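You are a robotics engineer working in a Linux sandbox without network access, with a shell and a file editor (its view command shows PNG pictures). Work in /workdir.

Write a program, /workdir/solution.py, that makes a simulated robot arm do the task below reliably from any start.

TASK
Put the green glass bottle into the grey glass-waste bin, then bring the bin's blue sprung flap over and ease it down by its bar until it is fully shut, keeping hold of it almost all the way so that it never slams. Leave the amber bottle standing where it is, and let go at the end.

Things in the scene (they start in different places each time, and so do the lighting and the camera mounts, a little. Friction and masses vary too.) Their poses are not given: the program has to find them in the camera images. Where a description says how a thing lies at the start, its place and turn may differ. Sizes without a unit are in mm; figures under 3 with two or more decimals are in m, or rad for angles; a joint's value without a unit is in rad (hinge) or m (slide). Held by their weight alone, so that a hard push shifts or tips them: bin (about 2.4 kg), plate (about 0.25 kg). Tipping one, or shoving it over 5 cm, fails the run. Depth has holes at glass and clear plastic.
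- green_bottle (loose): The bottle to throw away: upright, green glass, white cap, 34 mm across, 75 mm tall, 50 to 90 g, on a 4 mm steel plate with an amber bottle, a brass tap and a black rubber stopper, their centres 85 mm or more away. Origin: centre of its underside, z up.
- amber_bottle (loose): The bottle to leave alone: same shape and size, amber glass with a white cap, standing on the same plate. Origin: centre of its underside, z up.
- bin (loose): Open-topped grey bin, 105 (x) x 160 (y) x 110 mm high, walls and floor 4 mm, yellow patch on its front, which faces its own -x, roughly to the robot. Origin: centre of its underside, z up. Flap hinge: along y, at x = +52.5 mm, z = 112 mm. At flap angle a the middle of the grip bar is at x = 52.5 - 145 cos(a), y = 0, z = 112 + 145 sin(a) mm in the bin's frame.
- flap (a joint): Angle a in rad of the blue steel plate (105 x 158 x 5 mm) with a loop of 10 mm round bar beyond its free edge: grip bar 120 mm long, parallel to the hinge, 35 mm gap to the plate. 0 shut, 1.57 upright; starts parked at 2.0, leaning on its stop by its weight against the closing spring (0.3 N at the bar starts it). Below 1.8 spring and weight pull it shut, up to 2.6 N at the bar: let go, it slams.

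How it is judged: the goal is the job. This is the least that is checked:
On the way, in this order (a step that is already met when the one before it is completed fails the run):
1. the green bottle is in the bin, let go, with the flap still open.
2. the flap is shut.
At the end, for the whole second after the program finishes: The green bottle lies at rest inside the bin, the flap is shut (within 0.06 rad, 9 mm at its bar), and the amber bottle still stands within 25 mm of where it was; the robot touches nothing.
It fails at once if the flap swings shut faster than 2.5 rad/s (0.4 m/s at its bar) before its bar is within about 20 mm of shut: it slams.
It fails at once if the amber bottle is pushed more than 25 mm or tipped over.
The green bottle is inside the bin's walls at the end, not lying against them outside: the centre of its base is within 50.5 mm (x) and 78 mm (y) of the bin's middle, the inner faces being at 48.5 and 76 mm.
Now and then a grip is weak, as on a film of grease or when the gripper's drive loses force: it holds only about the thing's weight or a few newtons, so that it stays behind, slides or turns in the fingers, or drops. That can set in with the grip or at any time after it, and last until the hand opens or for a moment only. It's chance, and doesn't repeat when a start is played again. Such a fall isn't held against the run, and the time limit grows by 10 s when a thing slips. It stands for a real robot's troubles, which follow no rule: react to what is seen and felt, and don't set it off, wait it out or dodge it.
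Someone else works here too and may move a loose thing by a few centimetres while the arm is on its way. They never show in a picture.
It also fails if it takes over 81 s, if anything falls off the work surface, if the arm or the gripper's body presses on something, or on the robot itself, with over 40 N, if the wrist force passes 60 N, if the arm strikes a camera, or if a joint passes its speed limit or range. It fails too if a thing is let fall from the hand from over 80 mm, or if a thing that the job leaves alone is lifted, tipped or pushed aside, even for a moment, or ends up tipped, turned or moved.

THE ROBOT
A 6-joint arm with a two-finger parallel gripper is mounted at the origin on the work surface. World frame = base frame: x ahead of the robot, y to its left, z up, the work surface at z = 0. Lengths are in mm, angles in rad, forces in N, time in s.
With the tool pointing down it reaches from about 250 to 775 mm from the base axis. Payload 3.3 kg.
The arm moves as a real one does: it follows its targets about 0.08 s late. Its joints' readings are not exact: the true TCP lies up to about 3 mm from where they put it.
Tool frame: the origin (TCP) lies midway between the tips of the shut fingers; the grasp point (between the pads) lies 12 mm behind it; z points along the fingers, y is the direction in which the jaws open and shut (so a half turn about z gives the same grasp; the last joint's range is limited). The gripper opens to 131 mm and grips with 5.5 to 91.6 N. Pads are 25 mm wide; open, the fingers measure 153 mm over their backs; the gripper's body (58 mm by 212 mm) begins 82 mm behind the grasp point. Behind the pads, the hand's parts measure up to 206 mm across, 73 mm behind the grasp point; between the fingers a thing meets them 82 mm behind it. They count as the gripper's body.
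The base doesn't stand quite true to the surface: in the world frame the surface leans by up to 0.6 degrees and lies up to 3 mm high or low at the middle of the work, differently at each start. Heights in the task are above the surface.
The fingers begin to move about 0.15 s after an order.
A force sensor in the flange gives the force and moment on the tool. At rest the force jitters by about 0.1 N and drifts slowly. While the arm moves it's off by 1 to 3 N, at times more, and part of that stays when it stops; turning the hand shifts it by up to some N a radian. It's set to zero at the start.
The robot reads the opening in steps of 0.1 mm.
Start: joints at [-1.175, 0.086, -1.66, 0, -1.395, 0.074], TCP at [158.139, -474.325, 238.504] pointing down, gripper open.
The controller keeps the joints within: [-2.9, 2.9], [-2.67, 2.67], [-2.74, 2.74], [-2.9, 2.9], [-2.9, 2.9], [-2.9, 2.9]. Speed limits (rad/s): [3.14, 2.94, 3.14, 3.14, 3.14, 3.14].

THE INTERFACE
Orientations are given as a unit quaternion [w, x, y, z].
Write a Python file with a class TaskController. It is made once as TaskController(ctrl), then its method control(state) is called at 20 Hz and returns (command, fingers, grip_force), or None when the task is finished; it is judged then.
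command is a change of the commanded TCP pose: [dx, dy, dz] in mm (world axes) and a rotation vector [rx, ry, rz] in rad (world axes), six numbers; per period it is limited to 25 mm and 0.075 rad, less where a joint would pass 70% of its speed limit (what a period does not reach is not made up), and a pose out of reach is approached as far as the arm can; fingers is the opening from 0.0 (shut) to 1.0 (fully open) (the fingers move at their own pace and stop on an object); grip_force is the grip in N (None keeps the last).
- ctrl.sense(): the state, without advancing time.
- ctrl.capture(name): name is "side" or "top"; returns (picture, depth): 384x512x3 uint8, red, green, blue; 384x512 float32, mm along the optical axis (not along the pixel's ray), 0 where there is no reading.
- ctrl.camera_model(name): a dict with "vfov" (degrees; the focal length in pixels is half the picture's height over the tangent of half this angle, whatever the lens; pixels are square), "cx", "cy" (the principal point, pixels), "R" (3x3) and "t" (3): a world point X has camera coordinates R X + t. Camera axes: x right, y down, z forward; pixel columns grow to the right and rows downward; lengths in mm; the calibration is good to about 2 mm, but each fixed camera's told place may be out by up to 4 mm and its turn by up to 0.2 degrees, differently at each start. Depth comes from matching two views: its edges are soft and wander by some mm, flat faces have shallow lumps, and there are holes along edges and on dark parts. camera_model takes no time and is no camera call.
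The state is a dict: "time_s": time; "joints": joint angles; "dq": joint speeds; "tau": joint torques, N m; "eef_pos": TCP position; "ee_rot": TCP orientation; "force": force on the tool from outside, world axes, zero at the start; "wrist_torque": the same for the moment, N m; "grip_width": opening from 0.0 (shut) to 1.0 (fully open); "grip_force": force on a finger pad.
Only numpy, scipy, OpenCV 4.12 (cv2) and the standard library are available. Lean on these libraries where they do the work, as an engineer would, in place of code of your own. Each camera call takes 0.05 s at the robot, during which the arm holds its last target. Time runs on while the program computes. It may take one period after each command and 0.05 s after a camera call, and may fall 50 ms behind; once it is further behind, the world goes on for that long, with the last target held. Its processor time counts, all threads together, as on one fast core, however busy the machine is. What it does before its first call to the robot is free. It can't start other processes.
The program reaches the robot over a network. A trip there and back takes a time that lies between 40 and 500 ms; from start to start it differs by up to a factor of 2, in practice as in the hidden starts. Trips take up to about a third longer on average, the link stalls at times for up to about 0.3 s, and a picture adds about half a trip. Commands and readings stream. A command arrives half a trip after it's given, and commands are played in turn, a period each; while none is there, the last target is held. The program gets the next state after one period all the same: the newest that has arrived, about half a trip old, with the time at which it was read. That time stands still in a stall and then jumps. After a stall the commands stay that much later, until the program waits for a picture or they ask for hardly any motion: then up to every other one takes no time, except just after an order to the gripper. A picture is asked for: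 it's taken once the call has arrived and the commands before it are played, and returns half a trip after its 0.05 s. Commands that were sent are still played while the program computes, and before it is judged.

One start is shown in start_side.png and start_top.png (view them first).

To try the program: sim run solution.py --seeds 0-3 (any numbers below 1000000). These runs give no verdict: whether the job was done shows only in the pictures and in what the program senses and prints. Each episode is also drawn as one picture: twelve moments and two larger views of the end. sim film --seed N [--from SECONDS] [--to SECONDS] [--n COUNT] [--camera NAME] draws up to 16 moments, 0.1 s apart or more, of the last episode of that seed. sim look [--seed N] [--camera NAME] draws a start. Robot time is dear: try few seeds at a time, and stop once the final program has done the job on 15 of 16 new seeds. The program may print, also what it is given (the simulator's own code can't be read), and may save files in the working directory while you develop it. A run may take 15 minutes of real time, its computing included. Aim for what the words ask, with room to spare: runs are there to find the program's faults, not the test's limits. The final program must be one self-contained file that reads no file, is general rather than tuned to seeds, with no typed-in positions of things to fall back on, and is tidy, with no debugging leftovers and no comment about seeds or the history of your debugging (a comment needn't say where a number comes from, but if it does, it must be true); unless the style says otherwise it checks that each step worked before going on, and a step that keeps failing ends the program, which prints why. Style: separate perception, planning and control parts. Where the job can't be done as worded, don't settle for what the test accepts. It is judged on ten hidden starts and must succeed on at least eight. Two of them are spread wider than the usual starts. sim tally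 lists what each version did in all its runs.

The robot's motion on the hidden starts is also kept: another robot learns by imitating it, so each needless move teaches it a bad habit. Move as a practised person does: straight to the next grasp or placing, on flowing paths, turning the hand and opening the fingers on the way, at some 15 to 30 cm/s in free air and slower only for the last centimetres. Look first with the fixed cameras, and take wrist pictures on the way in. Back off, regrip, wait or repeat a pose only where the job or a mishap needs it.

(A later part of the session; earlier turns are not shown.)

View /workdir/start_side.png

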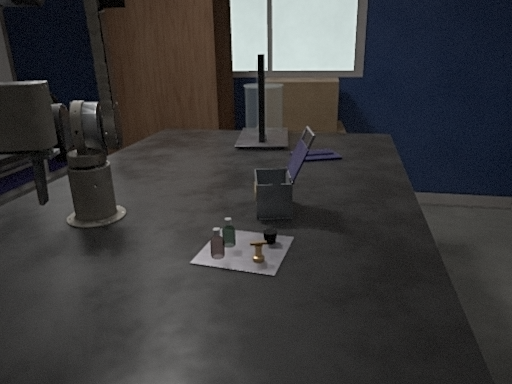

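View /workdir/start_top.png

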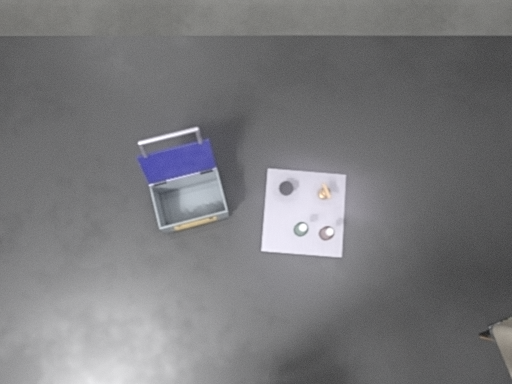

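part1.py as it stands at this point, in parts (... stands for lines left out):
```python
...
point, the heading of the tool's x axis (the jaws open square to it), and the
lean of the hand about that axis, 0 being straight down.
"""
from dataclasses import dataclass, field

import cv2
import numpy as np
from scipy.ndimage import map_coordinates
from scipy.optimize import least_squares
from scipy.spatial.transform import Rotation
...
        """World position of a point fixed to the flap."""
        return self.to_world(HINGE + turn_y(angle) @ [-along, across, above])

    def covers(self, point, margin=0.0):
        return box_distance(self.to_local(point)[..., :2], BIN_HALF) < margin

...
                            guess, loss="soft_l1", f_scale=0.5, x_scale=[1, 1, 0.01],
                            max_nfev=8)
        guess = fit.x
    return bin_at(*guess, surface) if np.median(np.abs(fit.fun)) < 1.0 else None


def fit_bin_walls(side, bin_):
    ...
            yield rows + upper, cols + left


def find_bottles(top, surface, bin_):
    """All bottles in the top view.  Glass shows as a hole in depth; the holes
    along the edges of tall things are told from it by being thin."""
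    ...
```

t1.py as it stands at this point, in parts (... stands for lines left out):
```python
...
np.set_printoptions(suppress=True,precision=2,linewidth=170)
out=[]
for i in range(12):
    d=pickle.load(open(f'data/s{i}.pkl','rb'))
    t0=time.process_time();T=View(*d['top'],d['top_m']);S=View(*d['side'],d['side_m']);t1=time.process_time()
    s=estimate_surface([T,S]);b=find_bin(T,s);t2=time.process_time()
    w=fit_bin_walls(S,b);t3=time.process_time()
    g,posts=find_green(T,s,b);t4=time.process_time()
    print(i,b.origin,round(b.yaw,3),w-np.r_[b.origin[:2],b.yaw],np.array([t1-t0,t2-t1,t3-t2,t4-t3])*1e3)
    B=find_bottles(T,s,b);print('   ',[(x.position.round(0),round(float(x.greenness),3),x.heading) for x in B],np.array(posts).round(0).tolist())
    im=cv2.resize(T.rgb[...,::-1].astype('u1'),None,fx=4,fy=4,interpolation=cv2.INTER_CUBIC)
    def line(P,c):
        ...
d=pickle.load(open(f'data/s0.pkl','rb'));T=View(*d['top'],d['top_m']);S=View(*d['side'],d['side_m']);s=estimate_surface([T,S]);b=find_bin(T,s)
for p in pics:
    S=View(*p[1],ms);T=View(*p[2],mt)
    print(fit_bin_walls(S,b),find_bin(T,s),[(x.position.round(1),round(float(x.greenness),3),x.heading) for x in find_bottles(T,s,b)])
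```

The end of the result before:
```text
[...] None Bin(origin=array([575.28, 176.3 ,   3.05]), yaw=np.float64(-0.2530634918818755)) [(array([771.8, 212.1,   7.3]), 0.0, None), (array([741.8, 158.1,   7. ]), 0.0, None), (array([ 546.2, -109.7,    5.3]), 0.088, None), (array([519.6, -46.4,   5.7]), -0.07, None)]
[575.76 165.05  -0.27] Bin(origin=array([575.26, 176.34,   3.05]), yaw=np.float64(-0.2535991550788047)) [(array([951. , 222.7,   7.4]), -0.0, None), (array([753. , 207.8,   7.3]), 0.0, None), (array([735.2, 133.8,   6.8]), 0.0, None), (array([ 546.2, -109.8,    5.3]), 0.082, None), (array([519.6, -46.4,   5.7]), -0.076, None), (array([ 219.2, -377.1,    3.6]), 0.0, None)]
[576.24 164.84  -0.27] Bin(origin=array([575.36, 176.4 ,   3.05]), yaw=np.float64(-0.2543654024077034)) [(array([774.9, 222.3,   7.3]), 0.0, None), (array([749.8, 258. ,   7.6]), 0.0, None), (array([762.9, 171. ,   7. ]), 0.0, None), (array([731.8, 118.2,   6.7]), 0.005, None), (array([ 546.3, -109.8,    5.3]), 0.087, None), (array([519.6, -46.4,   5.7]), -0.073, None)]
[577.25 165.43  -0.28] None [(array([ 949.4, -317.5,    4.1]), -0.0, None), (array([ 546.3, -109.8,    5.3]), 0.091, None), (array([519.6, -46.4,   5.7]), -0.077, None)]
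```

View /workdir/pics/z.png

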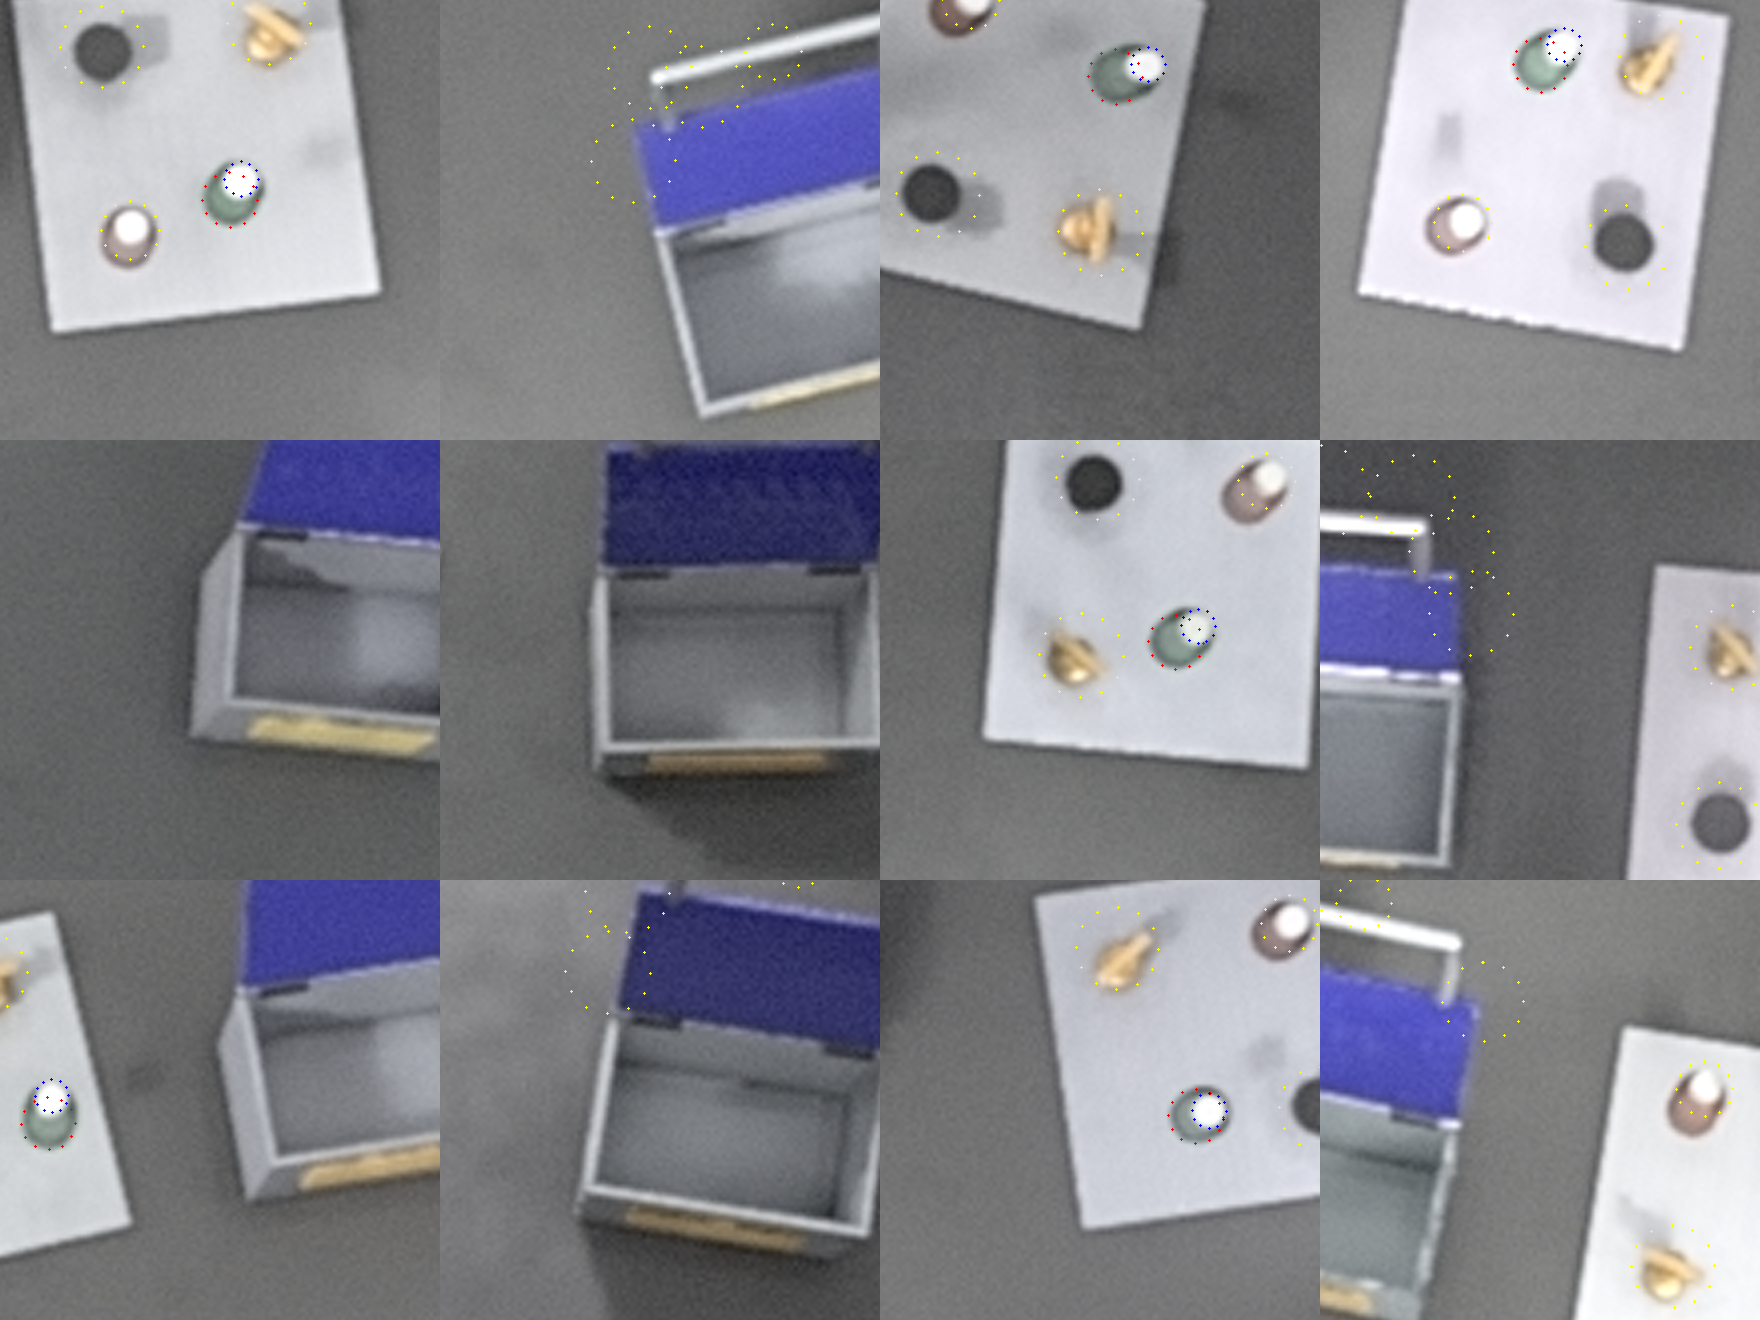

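```bash
cd /workdir; python3 - <<'E'
s=open('part1.py').read()
s=s[:s.index("def find_bottles")]
s=s.replace('''    return bin_at(*guess, surface) if np.median(np.abs(fit.fun)) < 1.0 else None
''','''
    bin_ = bin_at(*guess, surface)
    expected = cv2.contourArea(top.project(bin_.flap_corners(FLAP_LENGTH)).astype(np.float32))
    in_full_view = region.sum() > 0.9 * expected
    return bin_ if in_full_view and np.median(np.abs(fit.fun)) < 1.0 else None
''')
s=s.replace('''    def covers(self''','''    def flap_corners(self, length):
        """Corners of the parked flap, taken to be of the given length."""
        return np.array([self.flap_point(FLAP_PARKED, along, side * FLAP_HALF_WIDTH)
                         for along, side in ((0, 1), (length, 1), (length, -1), (0, -1))])

    def covers(self''')
s+='''def near_depth_steps(top, bin_):
    """Mask of the pixels next to the bin's rim, its flap, the arm or the
    table's edge, where depth has holes and false heights."""
    steps = ((top.height > 95) | (top.height < -40)).astype(np.uint8)
    rim = bin_.to_world([[x * BIN_HALF[0], y * BIN_HALF[1], BIN_HEIGHT]
                         for x, y in ((1, 1), (1, -1), (-1, -1), (-1, 1))])
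    flap = bin_.flap_corners(BAR_REACH + BAR_DIAMETER)
    cv2.polylines(steps, [np.round(top.project(rim)).astype(np.int32)], True, 1)
    cv2.fillConvexPoly(steps, np.round(top.project(flap)).astype(np.int32), 1)
    return cv2.dilate(steps, disc(15)) > 0


def locate_bottle(top, surface, pixels, heights, greenness):
    """A standing or lying bottle from the pixels of its glass and the heights
    measured round them."""
    moments = cv2.moments(cv2.convexHull(pixels.astype(np.int32)))
    middle = np.array([moments["m10"], moments["m01"]]) / max(moments["m00"], 1)
    axis_height = BOTTLE_RADIUS + PLATE_THICKNESS / 2
    centre = top.back_project(middle, surface, axis_height)
    area = len(pixels) * top.pixel_size(centre) ** 2
    cap_is_high = ((heights > 50) & (heights < 90)).sum() >= 6
    if area < (1600 if cap_is_high else 1300):
        return Bottle(fit_standing_bottle(top, surface, middle), greenness)

    axis = np.linalg.eigh(np.cov(pixels.T))[1][:, 1]
    axis = top.back_project(middle + axis, surface, axis_height) - centre
    axis /= np.linalg.norm(axis)
    ends = top.project(centre + np.outer([-39, -36, -33, 33, 36, 39], axis))
    white = map_coordinates(top.rgb[..., 0], ends.T[::-1], order=1).reshape(2, 3).sum(axis=1)
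    to_cap = axis if white[1] > white[0] else -axis
    return Bottle(centre + 7 * to_cap - BOTTLE_RADIUS * UP, greenness,
                  np.arctan2(axis[1], axis[0]))


def find_bottles(top, surface, near_step):
    """All bottles in the top view.  Glass shows as a tinted hole in depth; the
    holes along depth steps are told from it by being thin."""
    holes = (~top.valid).astype(np.uint8)
    glass = np.where(near_step, cv2.morphologyEx(holes, cv2.MORPH_OPEN, disc(11)),
                     cv2.morphologyEx(holes, cv2.MORPH_OPEN, np.ones((2, 2), np.uint8)))

    def tint(colours):
        """Mean shares of green over red and of green over blue."""
        return (colours[:, [1]] - colours[:, [0, 2]]).sum(axis=0) / colours.mean(axis=1).sum()

    bottles = []
    for rows, cols in blobs(glass, 50, 700):
        window = np.s_[max(rows.min() - 6, 0):rows.max() + 7,
                       max(cols.min() - 6, 0):cols.max() + 7]
        around = top.valid[window]
        heights = top.height[window][around]
        if len(heights) < 50 or not -15 < np.median(heights) < 40:
            continue
        colours = top.rgb[rows, cols]
        darker = colours[:, 1] <= np.percentile(colours[:, 1], 60)
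        over_red, over_blue = tint(colours[darker]) - tint(top.rgb[window][around])
        if abs(over_red) > 0.025 and over_blue > -0.03:
            bottles.append(locate_bottle(top, surface, np.c_[cols, rows], heights, over_red))
    return bottles


def find_green(top, surface, bin_):
    """The green bottle (None if it is not in view), and upright cylinders
    (x, y, radius, top) round the other small things."""
    near_step = near_depth_steps(top, bin_)
    bottles = find_bottles(top, surface, near_step)
    green = max((b for b in bottles if b.greenness > 0),
                key=lambda b: b.greenness, default=None)
    posts = [(*b.position[:2], BOTTLE_RADIUS, b.position[2] + BOTTLE_HEIGHT)
             for b in bottles if b is not green]
    for rows, cols in blobs((top.height > 18) & ~near_step, 15, 500):
        centre = top.points[rows, cols].mean(axis=0)
        is_bottle = any(np.linalg.norm(b.position[:2] - centre[:2]) < 45 for b in bottles)
        if not is_bottle and not bin_.covers(centre, margin=15):
            posts.append((*centre[:2], 25.0, top.height[rows, cols].max() + 20))
    return green, posts
'''
open('part1.py','w').write(s)
E
sed -i 's/find_bottles(T,s,b)/find_bottles(T,s,near_depth_steps(T,b))/' t1.py; OMP_NUM_THREADS=1 python3 t1.py
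cat > part2.py <<'E'


# =============================================================================
# Planning
# =============================================================================

# The arm: joint axes, and each link in the frame of the joint before it.
JOINT_AXES = np.array([[0, 0, 1], [0, 1, 0], [0, -1, 0], [0, 0, 1], [0, -1, 0], [0, 0, 1.0]])
SHOULDER = np.array([0.0, 0.0, 279.0])
LINKS = np.array([[0, 13.5, 0], [0, 0, 391.8], [0, 0, 472.2],
                  [0, -50.4, 0], [0, 0, 348.3], [0, 0, 0.0]])
JOINT_LIMITS = np.array([2.9, 2.67, 2.74, 2.9, 2.9, 2.9])

FREE_SPEED, FLAP_SPEED, SEATING_SPEED = 280.0, 150.0, 20.0
ACCELERATION = 700.0
TURN_RATE, JOINT_RATE = 1.2, 1.6
TURN_LENGTH = 120.0         # mm of path that one rad of hand turn counts for

BOTTLE_OPENING, LYING_OPENING, RELEASE_OPENING = 72.0, 60.0, 54.0
BAR_OPENING, BAR_RELEASE_OPENING = 48.0, 28.0
GRASP_HEIGHT = 40.0         # above a standing bottle's base
CARRY_CLEARANCE = 32.0      # between the bottle and the bin's rim
PLACE_X = -6.0              # in the bin, a little away from the flap
BAR_DEPTH = 4.0             # how far the grasp point reaches past the bar
BAR_GRASP_ANGLE = FLAP_PARKED - 0.04    # so the jaws pull the flap off its stop
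SEATING_FROM, SEATING_TO = 0.06, -0.07  # flap angles between which it must seat


def hand_rotation(poses):
    """Tool rotation matrices of one or more hand poses."""
    poses = np.asarray(poses)
    angles = np.stack([poses[..., 3], np.pi + poses[..., 4]], axis=-1)
    return Rotation.from_euler("ZX", angles).as_matrix()


def tcp_of(pose):
    rotation = hand_rotation(pose)
    return pose[:3] + TIP_LENGTH * rotation[:, 2], rotation


def backed_off(pose, distance):
    """The pose drawn back along the fingers."""
    return np.r_[pose[:3] - distance * hand_rotation(pose)[:, 2], pose[3:]]


def raised(pose, z):
    return np.r_[pose[:2], z, pose[3:]]


def forward_kinematics(joints):
    """Origins of the six joints and the TCP, the joints' axes, and the tool's
    rotation."""
    rotation, origins, axes = np.eye(3), [SHOULDER], []
    turns = Rotation.from_rotvec(JOINT_AXES * joints[:, None]).as_matrix()
    for axis, turn, link in zip(JOINT_AXES, turns, LINKS):
        axes.append(rotation @ axis)
        rotation = rotation @ turn
        origins.append(origins[-1] + rotation @ link)
    return np.array(origins), np.array(axes), rotation * [-1, -1, 1]


def inverse_kinematics(pose, joints):
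    """Joints for the pose, by Newton steps from the given ones; None if they
    do not arrive."""
    position, rotation = tcp_of(pose)
    for _ in range(20):
        origins, axes, now = forward_kinematics(joints)
        error = np.r_[position - origins[-1],
                      300 * cv2.Rodrigues(rotation @ now.T)[0].ravel()]
        if np.linalg.norm(error) < 0.5:
            return joints
        jacobian = np.c_[np.cross(axes, origins[-1] - origins[:-1]), 300 * axes].T
        step = np.linalg.solve(jacobian.T @ jacobian + 10 * np.eye(6), jacobian.T @ error)
        joints = joints + step * min(1.0, 0.5 / np.abs(step).max())
    return None


def comfortable(pose):
    """True if the arm takes the pose well clear of its joint limits, of a
    straight or folded elbow, of a straight wrist and of its own base."""
    bearing = np.arctan2(pose[1], pose[0])
    joints = inverse_kinematics(pose, np.array([bearing, 0.1, -1.7, 0, -1.3, bearing - pose[3]]))
    return (joints is not None and np.all(np.abs(joints) < JOINT_LIMITS - 0.2)
            and joints[2] < -0.55 and joints[4] < -0.5
            and np.hypot(*forward_kinematics(joints)[0][4, :2]) > 190)


def sight_clearance(joints, eye, target):
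    """How far the arm stays from the line between a camera and a point."""
    origins, axes, rotation = forward_kinematics(joints)
    line = np.linspace(target, eye, 60)
    local = (line - origins[-1]) @ rotation + [0, 0, TIP_LENGTH]
    body = box_distance(local + [0, 0, (BODY_FRONT + BODY_BACK) / 2],
                        np.r_[BODY_HALF, (BODY_BACK - BODY_FRONT) / 2])
    gaps = [body.min()]
    for first, last, radius in ((origins[1], origins[2], 70),
                                (origins[2] + 70 * axes[2], origins[2] - 90 * axes[2], 65),
                                (origins[2], origins[3], 50),
                                (origins[4], origins[3] - 60 * axes[4], 45),
                                (origins[4], origins[-1], 35)):
        run = last - first
        along = np.clip((line - first) @ run / (run @ run), 0, 1)
        gaps.append(np.linalg.norm(line - first - along[:, None] * run, axis=1).min() - radius)
    return min(gaps)


def hand_points(opening, load):
    """Points on the hand's outside, about the grasp point in the tool frame;
    load is how far a held bottle reaches past the grasp point."""
    def grid(*axes):
        return np.stack(np.meshgrid(*axes), axis=-1).reshape(-1, 3)

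    back = opening / 2 + FINGER_THICKNESS
    parts = [grid([-PAD_HALF_WIDTH, PAD_HALF_WIDTH], [-back, back], [TIP_LENGTH, -15, -45]),
             grid([-BODY_HALF[0], BODY_HALF[0]], np.linspace(-1, 1, 9) * BODY_HALF[1],
                  [-BODY_FRONT, -BODY_FRONT - 45, -BODY_BACK])]
    if load:
        parts.append(grid([-BOTTLE_RADIUS, BOTTLE_RADIUS], [-BOTTLE_RADIUS, BOTTLE_RADIUS], [load]))
    return np.vstack(parts)


def clearance(scene, poses, opening, load=0.0):
    """Least distance, for each pose, from the hand to the bin's walls, the
    parked flap and the small things."""
    points = (hand_points(opening, load) @ hand_rotation(poses).transpose(0, 2, 1)
              + poses[:, None, :3])
    local = scene.bin.to_local(points)
    walls = np.abs(box_distance(local[..., :2], BIN_HALF - BIN_WALL / 2)) - BIN_WALL / 2
    gaps = np.maximum(walls, local[..., 2] - BIN_HEIGHT)
    on_flap = (local - HINGE) @ turn_y(FLAP_PARKED) + [BAR_REACH / 2, 0, 0]
    gaps = np.minimum(gaps, box_distance(on_flap, [BAR_REACH / 2 + 5, FLAP_HALF_WIDTH, 5]))
    for x, y, radius, top in scene.posts:
        aside = np.hypot(points[..., 0] - x, points[..., 1] - y) - radius
        gaps = np.minimum(gaps, np.maximum(aside, points[..., 2] - top))
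    return gaps.min(axis=1)


def path_lengths(path):
    """Distance along a path at each of its poses, hand turns included."""
    steps = np.diff(path, axis=0) * [1, 1, 1, TURN_LENGTH, TURN_LENGTH]
    return np.r_[0, np.cumsum(np.linalg.norm(steps, axis=1))]


def sample(path, marks, at):
    return np.column_stack([np.interp(at, marks, column) for column in path.T])


def rounded_path(corners, blend=60.0):
    """Evenly spaced poses along the corners, which are rounded off."""
    corners = np.array(corners, float)
    corners = corners[np.r_[True, np.diff(path_lengths(corners)) > 0.01]]
    legs = np.diff(path_lengths(corners))
    room = legs / 2
    room[:1], room[-1:] = 0.8 * legs[:1], 0.8 * legs[-1:]
    poses = [corners[:1]]
    u = np.linspace(0, 1, 30)[:, None]
    for i in range(1, len(corners) - 1):
        before = (corners[i - 1] - corners[i]) * min(blend, room[i - 1]) / legs[i - 1]
        after = (corners[i + 1] - corners[i]) * min(blend, room[i]) / legs[i]
        poses.append(corners[i] + (1 - u) ** 2 * before + u ** 2 * after)
    path = np.vstack(poses + [corners[-1:]])
    marks = path_lengths(path)
    return sample(path, marks, np.linspace(0, marks[-1], int(marks[-1] / 4) + 4))


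def route(scene, leave, arrive, opening, load=0.0, blend=60.0):
    """A path through the corners in leave and then those in arrive: straight
    between them, or bowed up or towards the robot as far as the scene needs."""
    middle = (leave[-1] + arrive[0]) / 2
    inward = -np.r_[middle[:2], 0, 0, 0] / np.hypot(*middle[:2])
    upward = np.array([0, 0, 1, 0, 0])
    paths = [rounded_path(leave + arrive, blend)]
    paths += [rounded_path(leave + [middle + a * inward + b * upward] + arrive, blend)
              for a, b in ((50, 0), (0, 50), (110, 0), (50, 70), (0, 130), (90, 150))]

    def cost(path):
        shortfall = np.maximum(25 - clearance(scene, path[::4], opening, load), 0)
        return path_lengths(path)[-1] + 0.2 * (shortfall ** 2).sum()

    return min(paths, key=cost)


def time_path(path, joints, speed=FREE_SPEED, arrival=None, final_speed=0.0):
    """The path as one pose a period, within the limits on speed, acceleration
    and joint rates.  With arrival, the last centimetres slow to that speed."""
    marks = path_lengths(path)
    if marks[-1] < 0.1:
        return path[-1:]
    slope = np.gradient(path, marks, axis=0)
    bend = np.linalg.norm(np.gradient(slope[:, :3], marks, axis=0), axis=1)
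    limit = np.minimum.reduce([speed / (np.linalg.norm(slope[:, :3], axis=1) + 1e-9),
                               TURN_RATE / (np.linalg.norm(slope[:, 3:], axis=1) + 1e-9),
                               np.sqrt(1.5 * ACCELERATION / (bend + 1e-9))])
    if arrival is not None:
        limit = np.minimum(limit, arrival + 3.0 * (marks[-1] - marks))
    knots = np.linspace(0, len(path) - 1, len(path) // 10 + 2).astype(int)
    joints = joints_along(path[knots], joints)
    for first, last, change in zip(knots, knots[1:], np.abs(np.diff(joints, axis=0))):
        by_joints = JOINT_RATE * (marks[last] - marks[first]) / (change.max() + 1e-9)
        limit[first:last + 1] = np.minimum(limit[first:last + 1], by_joints)

    limit[0], limit[-1] = 0.0, final_speed
    gain = 2 * ACCELERATION * marks
    squared = np.minimum.accumulate(limit ** 2 - gain) + gain
    squared = np.minimum.accumulate((squared + gain)[::-1])[::-1] - gain
    speeds = np.sqrt(np.maximum(squared, 0))
    times = np.r_[0, np.cumsum(2 * np.diff(marks) / (speeds[1:] + speeds[:-1]))]
    ticks = np.linspace(0, times[-1], int(np.ceil(times[-1] / PERIOD)) + 1)[1:]
    return sample(path, marks, CubicHermiteSpline(times, marks, speeds)(ticks))


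def joints_along(path, joints):
    solutions = []
    for pose in path:
        joints = inverse_kinematics(pose, joints)
        if joints is None:
            raise Failure(f"the arm cannot reach {np.round(pose[:3])}")
        solutions.append(joints)
    return np.array(solutions)


def plan_grasp(scene):
    """Pose and opening for the green bottle: clear of its neighbours, and
    turned as little as possible from how the hand must enter the bin."""
    bottle = scene.green
    if bottle.heading is None:
        opening, height = BOTTLE_OPENING, GRASP_HEIGHT
        yaws, tilts = scene.bin.yaw + np.radians(np.arange(-90, 91, 10)), [0.0]
    else:
        opening, height = LYING_OPENING, BOTTLE_RADIUS + 2
        yaws, tilts = [nearest_half_turn(bottle.heading, scene.bin.yaw)], [0, -0.2, 0.2]
    poses = np.array([[*(bottle.position + (height + 25 * abs(tilt)) * UP), yaw, tilt]
                      for yaw in yaws for tilt in tilts])
    gaps = clearance(scene, poses, opening)
    costs = (np.abs(poses[:, 3] - scene.bin.yaw) + np.abs(poses[:, 4])
             + 0.01 * np.maximum(25 - gaps, 0) ** 2)
    if gaps[costs.argmin()] < 0:
        raise Failure("there is no room for the fingers round the green bottle")
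    return poses[costs.argmin()], opening


def plan_approach(scene, start):
    """Path to the grasp on the green bottle, and the opening to arrive with."""
    grasp, opening = plan_grasp(scene)
    above = raised(grasp, scene.green.position[2] + GRASP_HEIGHT + 105)
    return route(scene, [start], [above, grasp], opening), opening


def last_clear_sight(path, joints, eye, target, margin):
    """Index of the last pose on the path from which the arm does not hide the
    target from the camera, or None."""
    for index in range(len(path) - 1, 0, -4):
        joints = inverse_kinematics(path[index], joints)
        if joints is None:
            return None
        if sight_clearance(joints, eye, target) > margin:
            return index
    return None


def plan_look(scene, start, joints, eye, targets):
    """Path up and aside to the nearest pose that hides none of the targets."""
    lifted = raised(start, max(start[2], scene.bin.origin[2] + 290))
    reach, bearing = np.hypot(*start[:2]), np.arctan2(start[1], start[0])
    for swing in (0.3, -0.3, 0.45, -0.45, 0.6, -0.6, 0.8, -0.8, 1.0, -1.0, -1.3):
        place = turn_z(bearing + swing) @ [np.clip(reach, 400, 560), 0, lifted[2]]
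        pose = np.r_[place, start[3], 0.0]
        there = inverse_kinematics(pose, joints)
        if there is not None and all(sight_clearance(there, eye, t) > 110 for t in targets):
            return rounded_path([start, lifted, pose])
    raise Failure("no pose leaves the top camera a clear view")


def plan_carry(scene, start, load):
    """Path that takes the held bottle up, over the rim and down to the floor."""
    standing = scene.green.heading is None
    goal = scene.bin.to_world([PLACE_X if standing else 0, 0, BIN_WALL + GRASP_HEIGHT + 2])
    goal = np.r_[goal, nearest_half_turn(scene.bin.yaw, start[3]), 0.0]
    z = max(start[2], scene.bin.origin[2] + BIN_HEIGHT + CARRY_CLEARANCE + load)
    return route(scene, [start, raised(start, z)], [raised(goal, z), goal],
                 2 * BOTTLE_RADIUS, load, blend=60.0 if standing else 40.0)


@dataclass
class FlapPlan:
    """How the hand holds the bar.  It leans forward more and more as the flap
    comes down, so that the near finger ends up under the bar and carries it."""
    bin: Bin
    side: int               # +1 or -1: which way round the hand is turned
    first_lean: float
    last_lean: float

    def pose(self, angle):
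        done = np.clip(1 - angle / BAR_GRASP_ANGLE, 0, 1)
        lean = self.first_lean + (self.last_lean - self.first_lean) * done * (1.5 - 0.5 * done)
        at_bar = np.r_[self.bin.flap_point(angle, BAR_REACH),
                       self.bin.yaw - self.side * np.pi / 2, self.side * lean]
        return backed_off(at_bar, -BAR_DEPTH)

    def arc(self, first, last):
        return np.array([self.pose(a) for a in np.linspace(first, last, 50)])

    def outward(self, point):
        """Unit vector from the hinge's axis to the point."""
        local = (self.bin.to_local(point) - HINGE) * [1, 0, 1]
        return turn_z(self.bin.yaw) @ local / np.linalg.norm(local)


def plan_flap(bin_):
    """The least lean that reaches the parked bar and the most that the arm
    can give at the shut one."""
    side = 1 if bin_.origin[1] < 0 else -1
    plan = FlapPlan(bin_, side, 0.0, 0.0)
    for plan.first_lean in np.arange(0.0, 0.51, 0.1):
        if comfortable(backed_off(plan.pose(BAR_GRASP_ANGLE), 60)):
            break
    else:
        raise Failure("the flap's bar is out of reach")
    for plan.last_lean in np.arange(0.8, -0.01, -0.05):
        if comfortable(plan.pose(0.0)) and comfortable(backed_off(plan.pose(0.0), 45)):
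            return plan
    raise Failure("the arm cannot follow the flap all the way down")


def plan_bar_approach(scene, start, flap):
    """Path out of the bin, if the hand is in it, and over onto the bar."""
    grasp = flap.pose(BAR_GRASP_ANGLE)
    above = backed_off(grasp, 62)
    leave = [start]
    if start[2] < scene.bin.origin[2] + 180:
        leave.append(raised(start, scene.bin.origin[2] + 180))
    ahead = above - np.r_[turn_z(scene.bin.yaw) @ [85, 0, 0], 0, 0]
    ahead[3:] = 0.25 * start[3:] + 0.75 * above[3:]
    if start[2] < above[2] - 20:
        leave.append(ahead)
    return rounded_path(leave + [above, grasp], blend=45.0)


# =============================================================================
# Control
# =============================================================================

BOTTLE_GRIP, BAR_GRIP = 15.0, 12.0
BUMP_FORCE = 9.0            # a change this large within 0.4 s is a contact
SEATED_FORCE = 2.5
ATTEMPTS = 4


class Arm:
    """Streams hand poses to the robot.  Methods that take time are generators
    of commands, one a period."""

    def __init__(self, state):
        self.state = state
        self.forces = deque([np.array(state["force"])], maxlen=8)
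        self.opening, self.grip = MAX_OPENING, BOTTLE_GRIP
        self.pose = self.measured_pose()

    def update(self, state):
        self.state = state
        self.forces.append(np.array(state["force"]))

    @property
    def joints(self):
        """Joints at the commanded pose."""
        return joints_along([self.pose], np.array(self.state["joints"]))[0]

    @property
    def width(self):
        return self.state["grip_width"] * MAX_OPENING

    def measured_pose(self):
        rotation = Rotation.from_quat(self.state["ee_rot"], scalar_first=True).as_matrix()
        yaw = np.arctan2(rotation[1, 0], rotation[0, 0])
        tilt = np.arctan2(-rotation[2, 1], -rotation[2, 2])
        return np.r_[self.state["eef_pos"] - TIP_LENGTH * rotation[:, 2], yaw, tilt]

    def bumped(self):
        return np.linalg.norm(self.forces[-1] - self.forces[0]) > BUMP_FORCE

    def step(self, pose):
        (old, old_rotation), (new, new_rotation) = tcp_of(self.pose), tcp_of(pose)
        turn = Rotation.from_matrix(new_rotation @ old_rotation.T).as_rotvec()
        self.pose = np.array(pose)
        yield np.r_[new - old, turn], self.opening / MAX_OPENING, self.grip

    def move(self, path, stop=None, **timing):
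        """Follow the path; False if stop() cut it short."""
        poses = time_path(path, self.joints, **timing)
        for index, pose in enumerate(poses):
            if stop is not None and stop():
                yield from self._brake(poses[index:])
                return False
            yield from self.step(pose)
        return True

    def _brake(self, ahead):
        """After a contact go back to where it was felt; else run out gently."""
        if self.bumped():
            felt = np.r_[self.measured_pose()[:3] + 3 * UP, self.pose[3:]]
            ahead = np.linspace(self.pose, felt, 4)[1:]
        else:
            path = np.vstack([self.pose, ahead])
            ahead = sample(path, np.arange(len(path)), np.cumsum([0.8, 0.6, 0.4, 0.2]))
        for pose in ahead:
            yield from self.step(pose)

    def wait_until(self, done, timeout):
        for _ in range(round(timeout / PERIOD)):
            if done():
                return True
            yield from self.step(self.pose)
        return done()

    def order_fingers(self, opening, grip=None):
        self.opening, self.grip = opening, grip or self.grip
        yield from self.step(self.pose)

    def wait_for_grip(self, least, most):
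        """Wait for the closing fingers to stop; True if on something whose
        width lies between the bounds."""
        yield from self.wait_until(
            lambda: self.width < least or (self.width < most
                                           and self.state["grip_force"] > 0.6 * self.grip), 1.2)
        return least < self.width < most


class Eyes:
    """Takes the pictures and keeps the scene up to date."""

    MOVED = 6.0             # a smaller shift of the bin in the side view is noise

    def __init__(self, ctrl):
        self.ctrl = ctrl
        self.models = {name: dict(ctrl.camera_model(name)) for name in ("top", "side")}
        self.scene = self.top_eye = self.walls = None

    def view(self, name):
        return View(*self.ctrl.capture(name), self.models[name])

    def survey(self):
        top, side = self.view("top"), self.view("side")
        surface = estimate_surface([top, side])
        bin_ = find_bin(top, surface)
        if bin_ is None:
            raise Failure("the bin with its flap parked open is not in view")
        self.scene, self.top_eye = Scene(surface, bin_), top.eye
        self.walls = fit_bin_walls(side, bin_)
        if self.walls is not None:
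            self._share_mount_error(top, side)
        self.scene.green, self.scene.posts = find_green(top, surface, self.scene.bin)

    def _share_mount_error(self, top, side):
        """Across the side camera's line of sight both cameras place the bin
        about equally well, so shift the top one by half their disagreement."""
        bin_ = self.scene.bin
        across = np.cross((bin_.origin - side.eye) * [1, 1, 0], UP)
        across /= np.linalg.norm(across)
        shift = across * np.clip((self.walls[:2] - bin_.origin[:2]) @ across[:2] / 2, -4, 4)
        self.models["top"]["t"] = top.t = top.t - top.R @ shift
        top.eye = top.eye + shift
        bin_.origin = bin_.origin + shift

    def _adopt_bin(self, bin_):
        if self.walls is not None:
            old = self.scene.bin
            self.walls = self.walls + np.r_[(bin_.origin - old.origin)[:2], bin_.yaw - old.yaw]
        self.scene.bin = bin_

    def look_from_top(self, bottles=True):
        """Refresh the bin, if its flap is in view, and the small things.
        True if the bin was seen."""
        scene, top = self.scene, self.view("top")
        bin_ = find_bin(top, scene.surface)
        if bin_ is not None:
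            self._adopt_bin(bin_)
        if bottles:
            scene.green, posts = find_green(top, scene.surface, scene.bin)
            scene.posts = posts + [
                old for old in scene.posts
                if all(np.hypot(old[0] - new[0], old[1] - new[1]) > 50 for new in posts)]
        return bin_ is not None

    def track_bin_from_side(self):
        """Follow the bin if it was moved; True if it was."""
        bin_ = self.scene.bin
        walls = fit_bin_walls(self.view("side"), bin_)
        if walls is None or self.walls is None:
            return False
        change = walls - self.walls
        if np.linalg.norm(change[:2]) < self.MOVED:
            return False
        self._adopt_bin(bin_at(*(np.r_[bin_.origin[:2], bin_.yaw] + change), self.scene.surface))
        return True


class TaskController:
    def __init__(self, ctrl):
        self.ctrl = ctrl
        self.arm = self.eyes = None
        self.job = self.run()

    def control(self, state):
        if self.arm is None:
            self.arm, self.eyes = Arm(state), Eyes(self.ctrl)
        self.arm.update(state)
        try:
            return next(self.job, None)
        except Failure as failure:
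            print(f"Giving up: {failure}.")
            return None

    @property
    def scene(self):
        return self.eyes.scene

    def run(self):
        self.eyes.survey()
        yield from self.bin_the_bottle()
        yield from self.shut_the_flap()
        print("Done: the green bottle is in the bin and the flap is shut.")

    def step_aside_and_look(self, *targets):
        arm = self.arm
        yield from arm.move(plan_look(self.scene, arm.pose, arm.joints, self.eyes.top_eye, targets))
        return self.eyes.look_from_top()

    # --- The bottle ----------------------------------------------------------

    def bin_the_bottle(self):
        arm = self.arm
        for _ in range(ATTEMPTS):
            if self.scene.green is None:
                raise Failure("the green bottle is not in view")
            last_seen = self.scene.green.position
            if (yield from self.pick()):
                if (yield from self.place()):
                    return
                last_seen = arm.measured_pose()[:3] * [1, 1, 0]
                print("The bottle slipped; looking for it.")
            else:
                print("No grip on the bottle; looking again.")
            yield from arm.order_fingers(RELEASE_OPENING)
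            yield from arm.wait_until(lambda: arm.width > RELEASE_OPENING - 8, 1.0)
            yield from self.step_aside_and_look(last_seen)
            green = self.scene.green
            if self.scene.bin.covers(last_seen if green is None else green.position):
                return
        raise Failure("the green bottle could not be held")

    def pick(self):
        """Go to the green bottle and grip it; True if it is held."""
        arm, scene = self.arm, self.scene
        path, arm.opening = plan_approach(scene, arm.pose)

        # Things may be moved meanwhile: look again as late as the arm allows.
        middle = scene.green.position + BOTTLE_HEIGHT / 2 * UP
        index = last_clear_sight(path, arm.joints, self.eyes.top_eye, middle, margin=50)
        if index is not None and index > 10:
            yield from arm.move(path[:index + 1])
            self.eyes.look_from_top()
            if scene.green is None:
                return False
            path, arm.opening = plan_approach(scene, arm.pose)

        if not (yield from arm.move(path, arm.bumped, arrival=50)):
            return False
        yield from arm.order_fingers(0.0, BOTTLE_GRIP)
        if not self.eyes.look_from_top(bottles=False):
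            self.eyes.track_bin_from_side()
        return (yield from arm.wait_for_grip(2 * BOTTLE_RADIUS - 6, 2 * BOTTLE_RADIUS + 6))

    def place(self):
        """Set the held bottle down in the bin and let go; False if it was lost."""
        arm, scene = self.arm, self.scene
        load = arm.pose[2] - scene.green.position[2]
        for _ in range(ATTEMPTS):
            width = arm.width
            path = plan_carry(scene, arm.pose, load)
            yield from arm.move(path, lambda: arm.bumped() or arm.width < width - 6, arrival=50)
            if arm.width < width - 6:
                yield from arm.wait_until(lambda: arm.width < CAP_RADIUS, 0.3)
            if arm.width < CAP_RADIUS:
                return False
            standing_on_floor = arm.pose[2] < path[-1, 2] + load - 10
            if standing_on_floor and scene.bin.covers(arm.pose[:3], margin=-BOTTLE_RADIUS):
                yield from arm.order_fingers(RELEASE_OPENING)
                self.eyes.track_bin_from_side()
                if not (yield from arm.wait_until(lambda: arm.width > RELEASE_OPENING - 8, 1.5)):
                    raise Failure("the fingers do not open")
                return True
            if arm.width < width - 6:
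                print("The bottle slid and hangs by its cap; carrying it higher.")
                load = BOTTLE_HEIGHT + TIP_LENGTH
            else:
                print("The bottle met something on its way; looking for the bin again.")
                self.eyes.track_bin_from_side()
        raise Failure("the bottle does not go into the bin")

    # --- The flap ------------------------------------------------------------

    def shut_the_flap(self):
        arm = self.arm
        for _ in range(ATTEMPTS):
            flap = plan_flap(self.scene.bin)
            held = yield from self.grip_bar(flap)
            if held:
                held = yield from self.ease_down(flap)
            yield from arm.order_fingers(BAR_RELEASE_OPENING)
            yield from arm.wait_until(lambda: arm.width > BAR_RELEASE_OPENING - 8, 1.0)
            yield from arm.move(rounded_path([arm.pose, backed_off(arm.pose, 45)]))
            if flap_looks_shut(self.eyes.view("side"), self.scene.bin):
                if not held:
                    raise Failure("the bar got away and the flap fell shut by itself")
                return
            print("The flap is not shut; looking for it again.")
            bar = self.scene.bin.flap_point(FLAP_PARKED, FLAP_LENGTH)
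            if not (yield from self.step_aside_and_look(bar)):
                raise Failure("the flap is neither shut nor parked")
        raise Failure("the flap's bar could not be held")

    def grip_bar(self, flap):
        arm = self.arm
        arm.opening = BAR_OPENING
        path = plan_bar_approach(self.scene, arm.pose, flap)
        if not (yield from arm.move(path, arm.bumped, arrival=50)):
            return False
        yield from arm.order_fingers(0.0, BAR_GRIP)
        if self.eyes.track_bin_from_side():
            return False
        return (yield from arm.wait_for_grip(BAR_DIAMETER - 4, BAR_DIAMETER + 4))

    def ease_down(self, flap):
        """Lead the bar round the hinge until the flap is felt to seat; False
        if the bar was lost on the way."""
        arm = self.arm
        swing = time_path(flap.arc(BAR_GRASP_ANGLE, SEATING_FROM), arm.joints, FLAP_SPEED,
                          arrival=SEATING_SPEED, final_speed=SEATING_SPEED)
        count = round((SEATING_FROM - SEATING_TO) * BAR_REACH / SEATING_SPEED / PERIOD)
        seating = [flap.pose(a) for a in np.linspace(SEATING_FROM, SEATING_TO, count + 1)[1:]]
        at_rest, give = arm.forces[-1], np.zeros(5)
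        for index, pose in enumerate([*swing, *seating]):
            if arm.width < BAR_DIAMETER - 4:
                return False
            # Give way along the flap, so that errors in the arc do not drag the bin.
            outward = flap.outward(pose[:3])
            pull = (arm.forces[-1] - at_rest) @ outward
            excess = np.sign(pull) * np.clip(abs(pull) - 3.0, 0, 8)
            give[:3] += outward * excess * 1.2 * PERIOD
            if index <= len(swing):
                carried = np.median(np.array(arm.forces)[-4:, 2])
            elif arm.forces[-1][2] - carried > SEATED_FORCE:
                break
            yield from arm.step(pose + give)
        return True
E
cat > build.sh <<'E'
cat part1.py part2.py | sed -e 's/^from dataclasses import/from collections import deque\nfrom dataclasses import/' -e 's/^from scipy.ndimage/from scipy.interpolate import CubicHermiteSpline\nfrom scipy.ndimage/' > solution.py
E
sh build.sh
cat > t2.py <<'E'
import pickle,time
from solution import *
np.set_printoptions(suppress=True,precision=2,linewidth=170)
class C:
    def __init__(s,d): s.d=d
    def camera_model(s,n): return s.d[n+'_m']
    def capture(s,n): return s.d[n]
for i in range(12):
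    d=pickle.load(open(f'data/s{i}.pkl','rb'));T=[time.process_time()];tk=lambda:T.append(time.process_time())
    e=Eyes(C(d));e.survey();sc=e.scene;arm=Arm(d['st']);tk()
    p,o=plan_approach(sc,arm.pose);tk()
    k=last_clear_sight(p,arm.joints,e.top_eye,sc.green.position+37*UP,50);tk()
    tp=time_path(p,arm.joints,arrival=50);tk()
    q=joints_along(p[::5],arm.joints)[-1]
    c=plan_carry(sc,p[-1],40);tk();tc=time_path(c,q,arrival=50)
    q=joints_along(c[::5],q)[-1];tk()
    f=plan_flap(sc.bin);tk();b=plan_bar_approach(sc,c[-1],f);tb=time_path(b,q,arrival=50)
    q=joints_along(b[::5],q)[-1];tk();a=time_path(f.arc(1.96,.06),q,150,20,20);Q=joints_along(a,q)
    print(i,'grasp',p[-1],'look',None if k is None else (p[k]-p[-1])[:3].round(0),'clr',np.array([clearance(sc,p,o).min(),clearance(sc,c,34,40).min(),clearance(sc,b[:-12],48).min()]),'T',np.array([len(x) for x in(tp,tc,tb,a)])/20)
    print('    lean',f.side,f.first_lean,round(f.last_lean,2),Q[-1],abs(np.diff(Q,axis=0)).max(0)*20,(np.diff(T)*1e3).round())
E
OMP_NUM_THREADS=1 python3 t2.py
```

```text
0 [575.2  176.29   3.04] -0.254 [ 1.41 -9.92 -0.03] [110.71  37.03  16.25 117.69]
    [(array([ 546., -110.,    5.]), 0.099, None), (array([520., -46.,   6.]), -0.079, None)] [[520.0, -46.0, 17.0, 81.0], [646.0, -131.0, 25.0, 65.0], [632.0, -31.0, 25.0, 64.0]]
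1 [432.38 -41.35  -0.8 ] 0.227 [ 7.13 -6.2   0.01] [106.68  45.92  26.25 160.94]
    [(array([497., 245.,   3.]), 0.103, None), (array([385., 260.,   4.]), -0.1, None)] [[385.0, 260.0, 17.0, 79.0], [496.0, 361.0, 25.0, 66.0], [383.0, 359.0, 25.0, 62.0]]
2 [424.67  46.44   0.68] -0.212 [-1.08 -4.02  0.  ] [ 65.63  39.72  20.39 118.06]
    [(array([ 507., -196.,    3.]), -0.174, None), (array([ 468., -296.,    2.]), 0.084, None)] [[507.0, -196.0, 17.0, 78.0], [392.0, -178.0, 25.0, 59.0], [370.0, -272.0, 25.0, 70.0]]
3 [499.89  89.23   1.64] -0.212 [  5.63 -10.23  -0.04] [18.96 31.58 13.33 97.35]
    [(array([ 542., -228.,    6.]), 0.112, None), (array([ 438., -171.,    7.]), -0.085, None)] [[438.0, -171.0, 17.0, 82.0], [540.0, -291.0, 25.0, 69.0], [426.0, -271.0, 25.0, 59.0]]
4 [ 592.86 -279.48   -2.44] -0.102 [ 5.31 -9.52 -0.01] [ 18.1   37.97  21.29 107.8 ]
    [(array([618.,  50.,   5.]), 0.082, None), (array([581., 117.,   5.]), -0.086, None)] [[581.0, 117.0, 17.0, 80.0], [669.0, 3.0, 25.0, 59.0], [559.0, 23.0, 25.0, 69.0]]
5 [ 565.87 -110.2    -1.5 ] 0.053 [ 3.46  6.2  -0.03] [ 8.42 21.39 17.37 76.14]
    [(array([523., 245.,   2.]), -0.068, None), (array([493., 156.,   2.]), 0.04, None)] [[523.0, 245.0, 17.0, 77.0], [623.0, 231.0, 25.0, 68.0], [614.0, 132.0, 25.0, 63.0], [71.0, -6.0, 25.0, 47.0]]
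6 [544.98 176.09   0.4 ] 0.139 [  3.62 -16.26   0.  ] [13.34 37.74 12.57 93.41]
    [(array([ 620., -232.,    5.]), -0.114, None), (array([ 528., -187.,    5.]), 0.084, None)] [[620.0, -232.0, 17.0, 80.0], [620.0, -131.0, 25.0, 66.0], [512.0, -122.0, 25.0, 71.0]]
7 [435.86 128.71   0.96] -0.065 [ 6.81 -3.41  0.02] [ 13.11  36.57  22.2  101.33]
    [(array([ 507., -215.,    5.]), -0.082, None), (array([ 378., -194.,    5.]), 0.042, None)] [[507.0, -215.0, 17.0, 80.0], [509.0, -114.0, 25.0, 68.0], [404.0, -107.0, 25.0, 60.0]]
8 [ 636.78 -223.44   -0.38] 0.15 [-7.1  -1.26 -0.02] [ 14.08  36.42  24.   150.35]
    [(array([691., 109.,   2.]), -0.135, None), (array([626., -27.,   3.]), 0.072, None)] [[691.0, 109.0, 17.0, 77.0], [711.0, 10.0, 25.0, 66.0], [574.0, 84.0, 25.0, 59.0]]
9 [ 546.09 -129.     -1.17] -0.135 [-1.47  2.84 -0.03] [ 14.23  40.83  17.92 121.22]
    [(array([537., 183.,   5.]), 0.062, None), (array([509., 124.,   4.]), -0.067, None)] [[509.0, 124.0, 17.0, 79.0], [620.0, 147.0, 25.0, 61.0], [608.0, 245.0, 25.0, 71.0]]
10 [499.24 176.17   2.08] -0.187 [ 1.5  -1.43  0.01] [ 17.85  47.88  16.89 141.36]
    [(array([ 549., -174.,    3.]), -0.108, None), (array([ 434., -125.,    5.]), 0.046, None)] [[549.0, -174.0, 17.0, 78.0], [533.0, -72.0, 25.0, 63.0], [439.0, -196.0, 25.0, 57.0], [60.0, 0.0, 25.0, 101.0]]
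11 [591.21  67.02   0.11] -0.24 [ 8.69 -8.02  0.01] [ 14.92  40.35  23.46 134.43]
    [(array([ 659., -176.,    6.]), -0.153, None), (array([ 636., -243.,    6.]), 0.101, None)] [[659.0, -176.0, 17.0, 81.0], [552.0, -155.0, 25.0, 64.0], [528.0, -256.0, 25.0, 62.0]]
None Bin(origin=array([575.28, 176.3 ,   3.05]), yaw=np.float64(-0.2530634918818755)) [(array([ 546.2, -109.7,    5.3]), 0.108, None), (array([519.6, -46.4,   5.7]), -0.083, None)]
[575.76 165.05  -0.27] Bin(origin=array([575.26, 176.34,   3.05]), yaw=np.float64(-0.2535991550788047)) [(array([ 546.2, -109.8,    5.3]), 0.11, None), (array([519.6, -46.4,   5.7]), -0.083, None)]
[576.24 164.84  -0.27] Bin(origin=array([575.36, 176.4 ,   3.05]), yaw=np.float64(-0.2543654024077034)) [(array([ 546.3, -109.8,    5.3]), 0.106, None), (array([519.6, -46.4,   5.7]), -0.084, None)]
[577.25 165.43  -0.28] None [(array([ 546.3, -109.8,    5.3]), 0.111, None), (array([519.6, -46.4,   5.7]), -0.087, None)]
0 grasp [ 546.29 -109.79   45.3    -0.43    0.  ] look [-161. -151.  146.] clr [20.42 18.   18.  ] T [2.85 2.5  2.5  2.35]
    lean -1 0.0 0.8 [ 0.8   0.02 -2.37 -1.22 -0.71  0.44] [0.38 0.83 1.14 0.88 0.81 1.1 ] [230.  31.  50.  41.  68.  69.  16.  78.]
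1 grasp [499.28 245.32  42.92   0.23   0.  ] look [-136. -215.  137.] clr [28.11 18.   18.  ] T [3.8  2.6  2.5  2.35]
    lean 1 0.0 0.45 [-0.27 -0.56 -2.52  0.29 -0.81  0.91] [0.22 0.63 0.61 0.22 0.35 0.35] [256.  23.  45.  52. 134.  85.  51.  74.]
2 grasp [ 466.77 -296.72   42.36   -0.21    0.  ] look [-116.  -67.  144.] clr [42.56 18.   18.  ] T [2.25 2.75 2.5  2.35]
    lean -1 0.0 0.3 [ 0.49 -0.48 -2.49 -0.24 -0.92 -0.75] [0.25 0.55 0.53 0.16 0.33 0.33] [233.  33.  52.  41.  78. 112.  51.  84.]
3 grasp [ 543.22 -228.1    45.76   -1.26    0.  ] look [-148.  -95.  143.] clr [27.65 17.64 18.  ] T [2.6  2.7  2.5  2.35]
    lean -1 0.0 0.55 [ 0.63 -0.32 -2.5  -0.65 -0.69 -0.28] [0.32 0.68 0.79 0.48 0.48 0.67] [221.  31.  56.  44.  82.  99.  39.  75.]
4 grasp [619.49  50.62  44.64  -0.1    0.  ] look [-191. -217.  188.] clr [16.76 18.   18.  ] T [3.45 2.65 2.5  2.35]
    lean 1 0.1 0.6 [-0.59  0.05 -2.09  0.55 -0.53  0.67] [0.15 0.75 1.06 0.44 0.65 0.54] [232.  39.  70.  56. 100. 112.  64.  90.]
5 grasp [494.79 156.04  41.7    0.05   0.  ] look [-133. -250.  146.] clr [29.51 18.   18.  ] T [3.5  2.45 2.5  2.35]
    lean 1 0.0 0.55 [-0.28 -0.17 -2.29  0.34 -0.53  0.98] [0.12 0.75 0.95 0.3  0.61 0.37] [191.  33.  59.  32. 109.  70.  31.  62.]
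6 grasp [ 528.02 -186.89   45.33   -0.91    0.  ] look [-138. -107.  142.] clr [27.21 18.   18.  ] T [2.6  2.8  2.5  2.35]
    lean -1 0.0 0.5 [ 0.54 -0.19 -2.35 -0.37 -0.55 -0.89] [0.14 0.72 0.93 0.31 0.57 0.39] [191.  27.  62.  59. 104. 132.  68.  73.]
7 grasp [ 380.99 -193.71   45.48   -0.24    0.  ] look [ -84. -106.  142.] clr [19.37 18.   18.  ] T [2.25 2.65 2.5  2.35]
    lean -1 0.0 0.4 [ 0.71 -0.44 -2.5  -0.37 -0.83 -0.58] [0.29 0.6  0.62 0.26 0.35 0.44] [269.  34.  49.  26.  57.  69.  41.  59.]
8 grasp [622.77 -27.14  43.13   1.02   0.  ] look [-182. -175.  145.] clr [25.34 18.   18.  ] T [3.25 2.3  2.5  2.35]
    lean 1 0.1 0.8 [-0.7   0.14 -2.06  1.06 -0.65 -0.06] [0.29 0.84 1.21 0.81 0.82 1.01] [200.  42.  74.  59.  98.  81.  19.  79.]
9 grasp [536.61 183.31  45.12   0.56   0.  ] look [-155. -269.  146.] clr [23.08 18.   18.  ] T [3.65 2.6  2.5  2.35]
    lean 1 0.0 0.45 [-0.19 -0.2  -2.31  0.04 -0.59  1.49] [0.02 0.69 0.85 0.03 0.5  0.05] [229.  32.  60.  34.  81.  68.  29.  62.]
10 grasp [ 434.73 -125.01   44.72   -1.06    0.  ] look [-108. -136.  144.] clr [29.2 18.  18. ] T [2.55 2.6  2.5  2.35]
    lean -1 0.0 0.75 [ 0.93 -0.18 -2.52 -1.08 -0.76  0.35] [0.43 0.76 0.93 0.74 0.64 1.  ] [218.  38.  69.  55.  46. 117.  29.  99.]
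11 grasp [ 639.92 -241.97   45.76    0.63    0.  ] look [-188.  -90.  144.] clr [28.55 18.   18.  ] T [2.9  2.65 2.5  2.35]
    lean -1 0.0 0.6 [ 0.45 -0.09 -2.35 -0.76 -0.54 -0.28] [0.24 0.78 1.05 0.64 0.69 0.77] [296.  32.  38.  57. 103. 111.  49.  64.]
```

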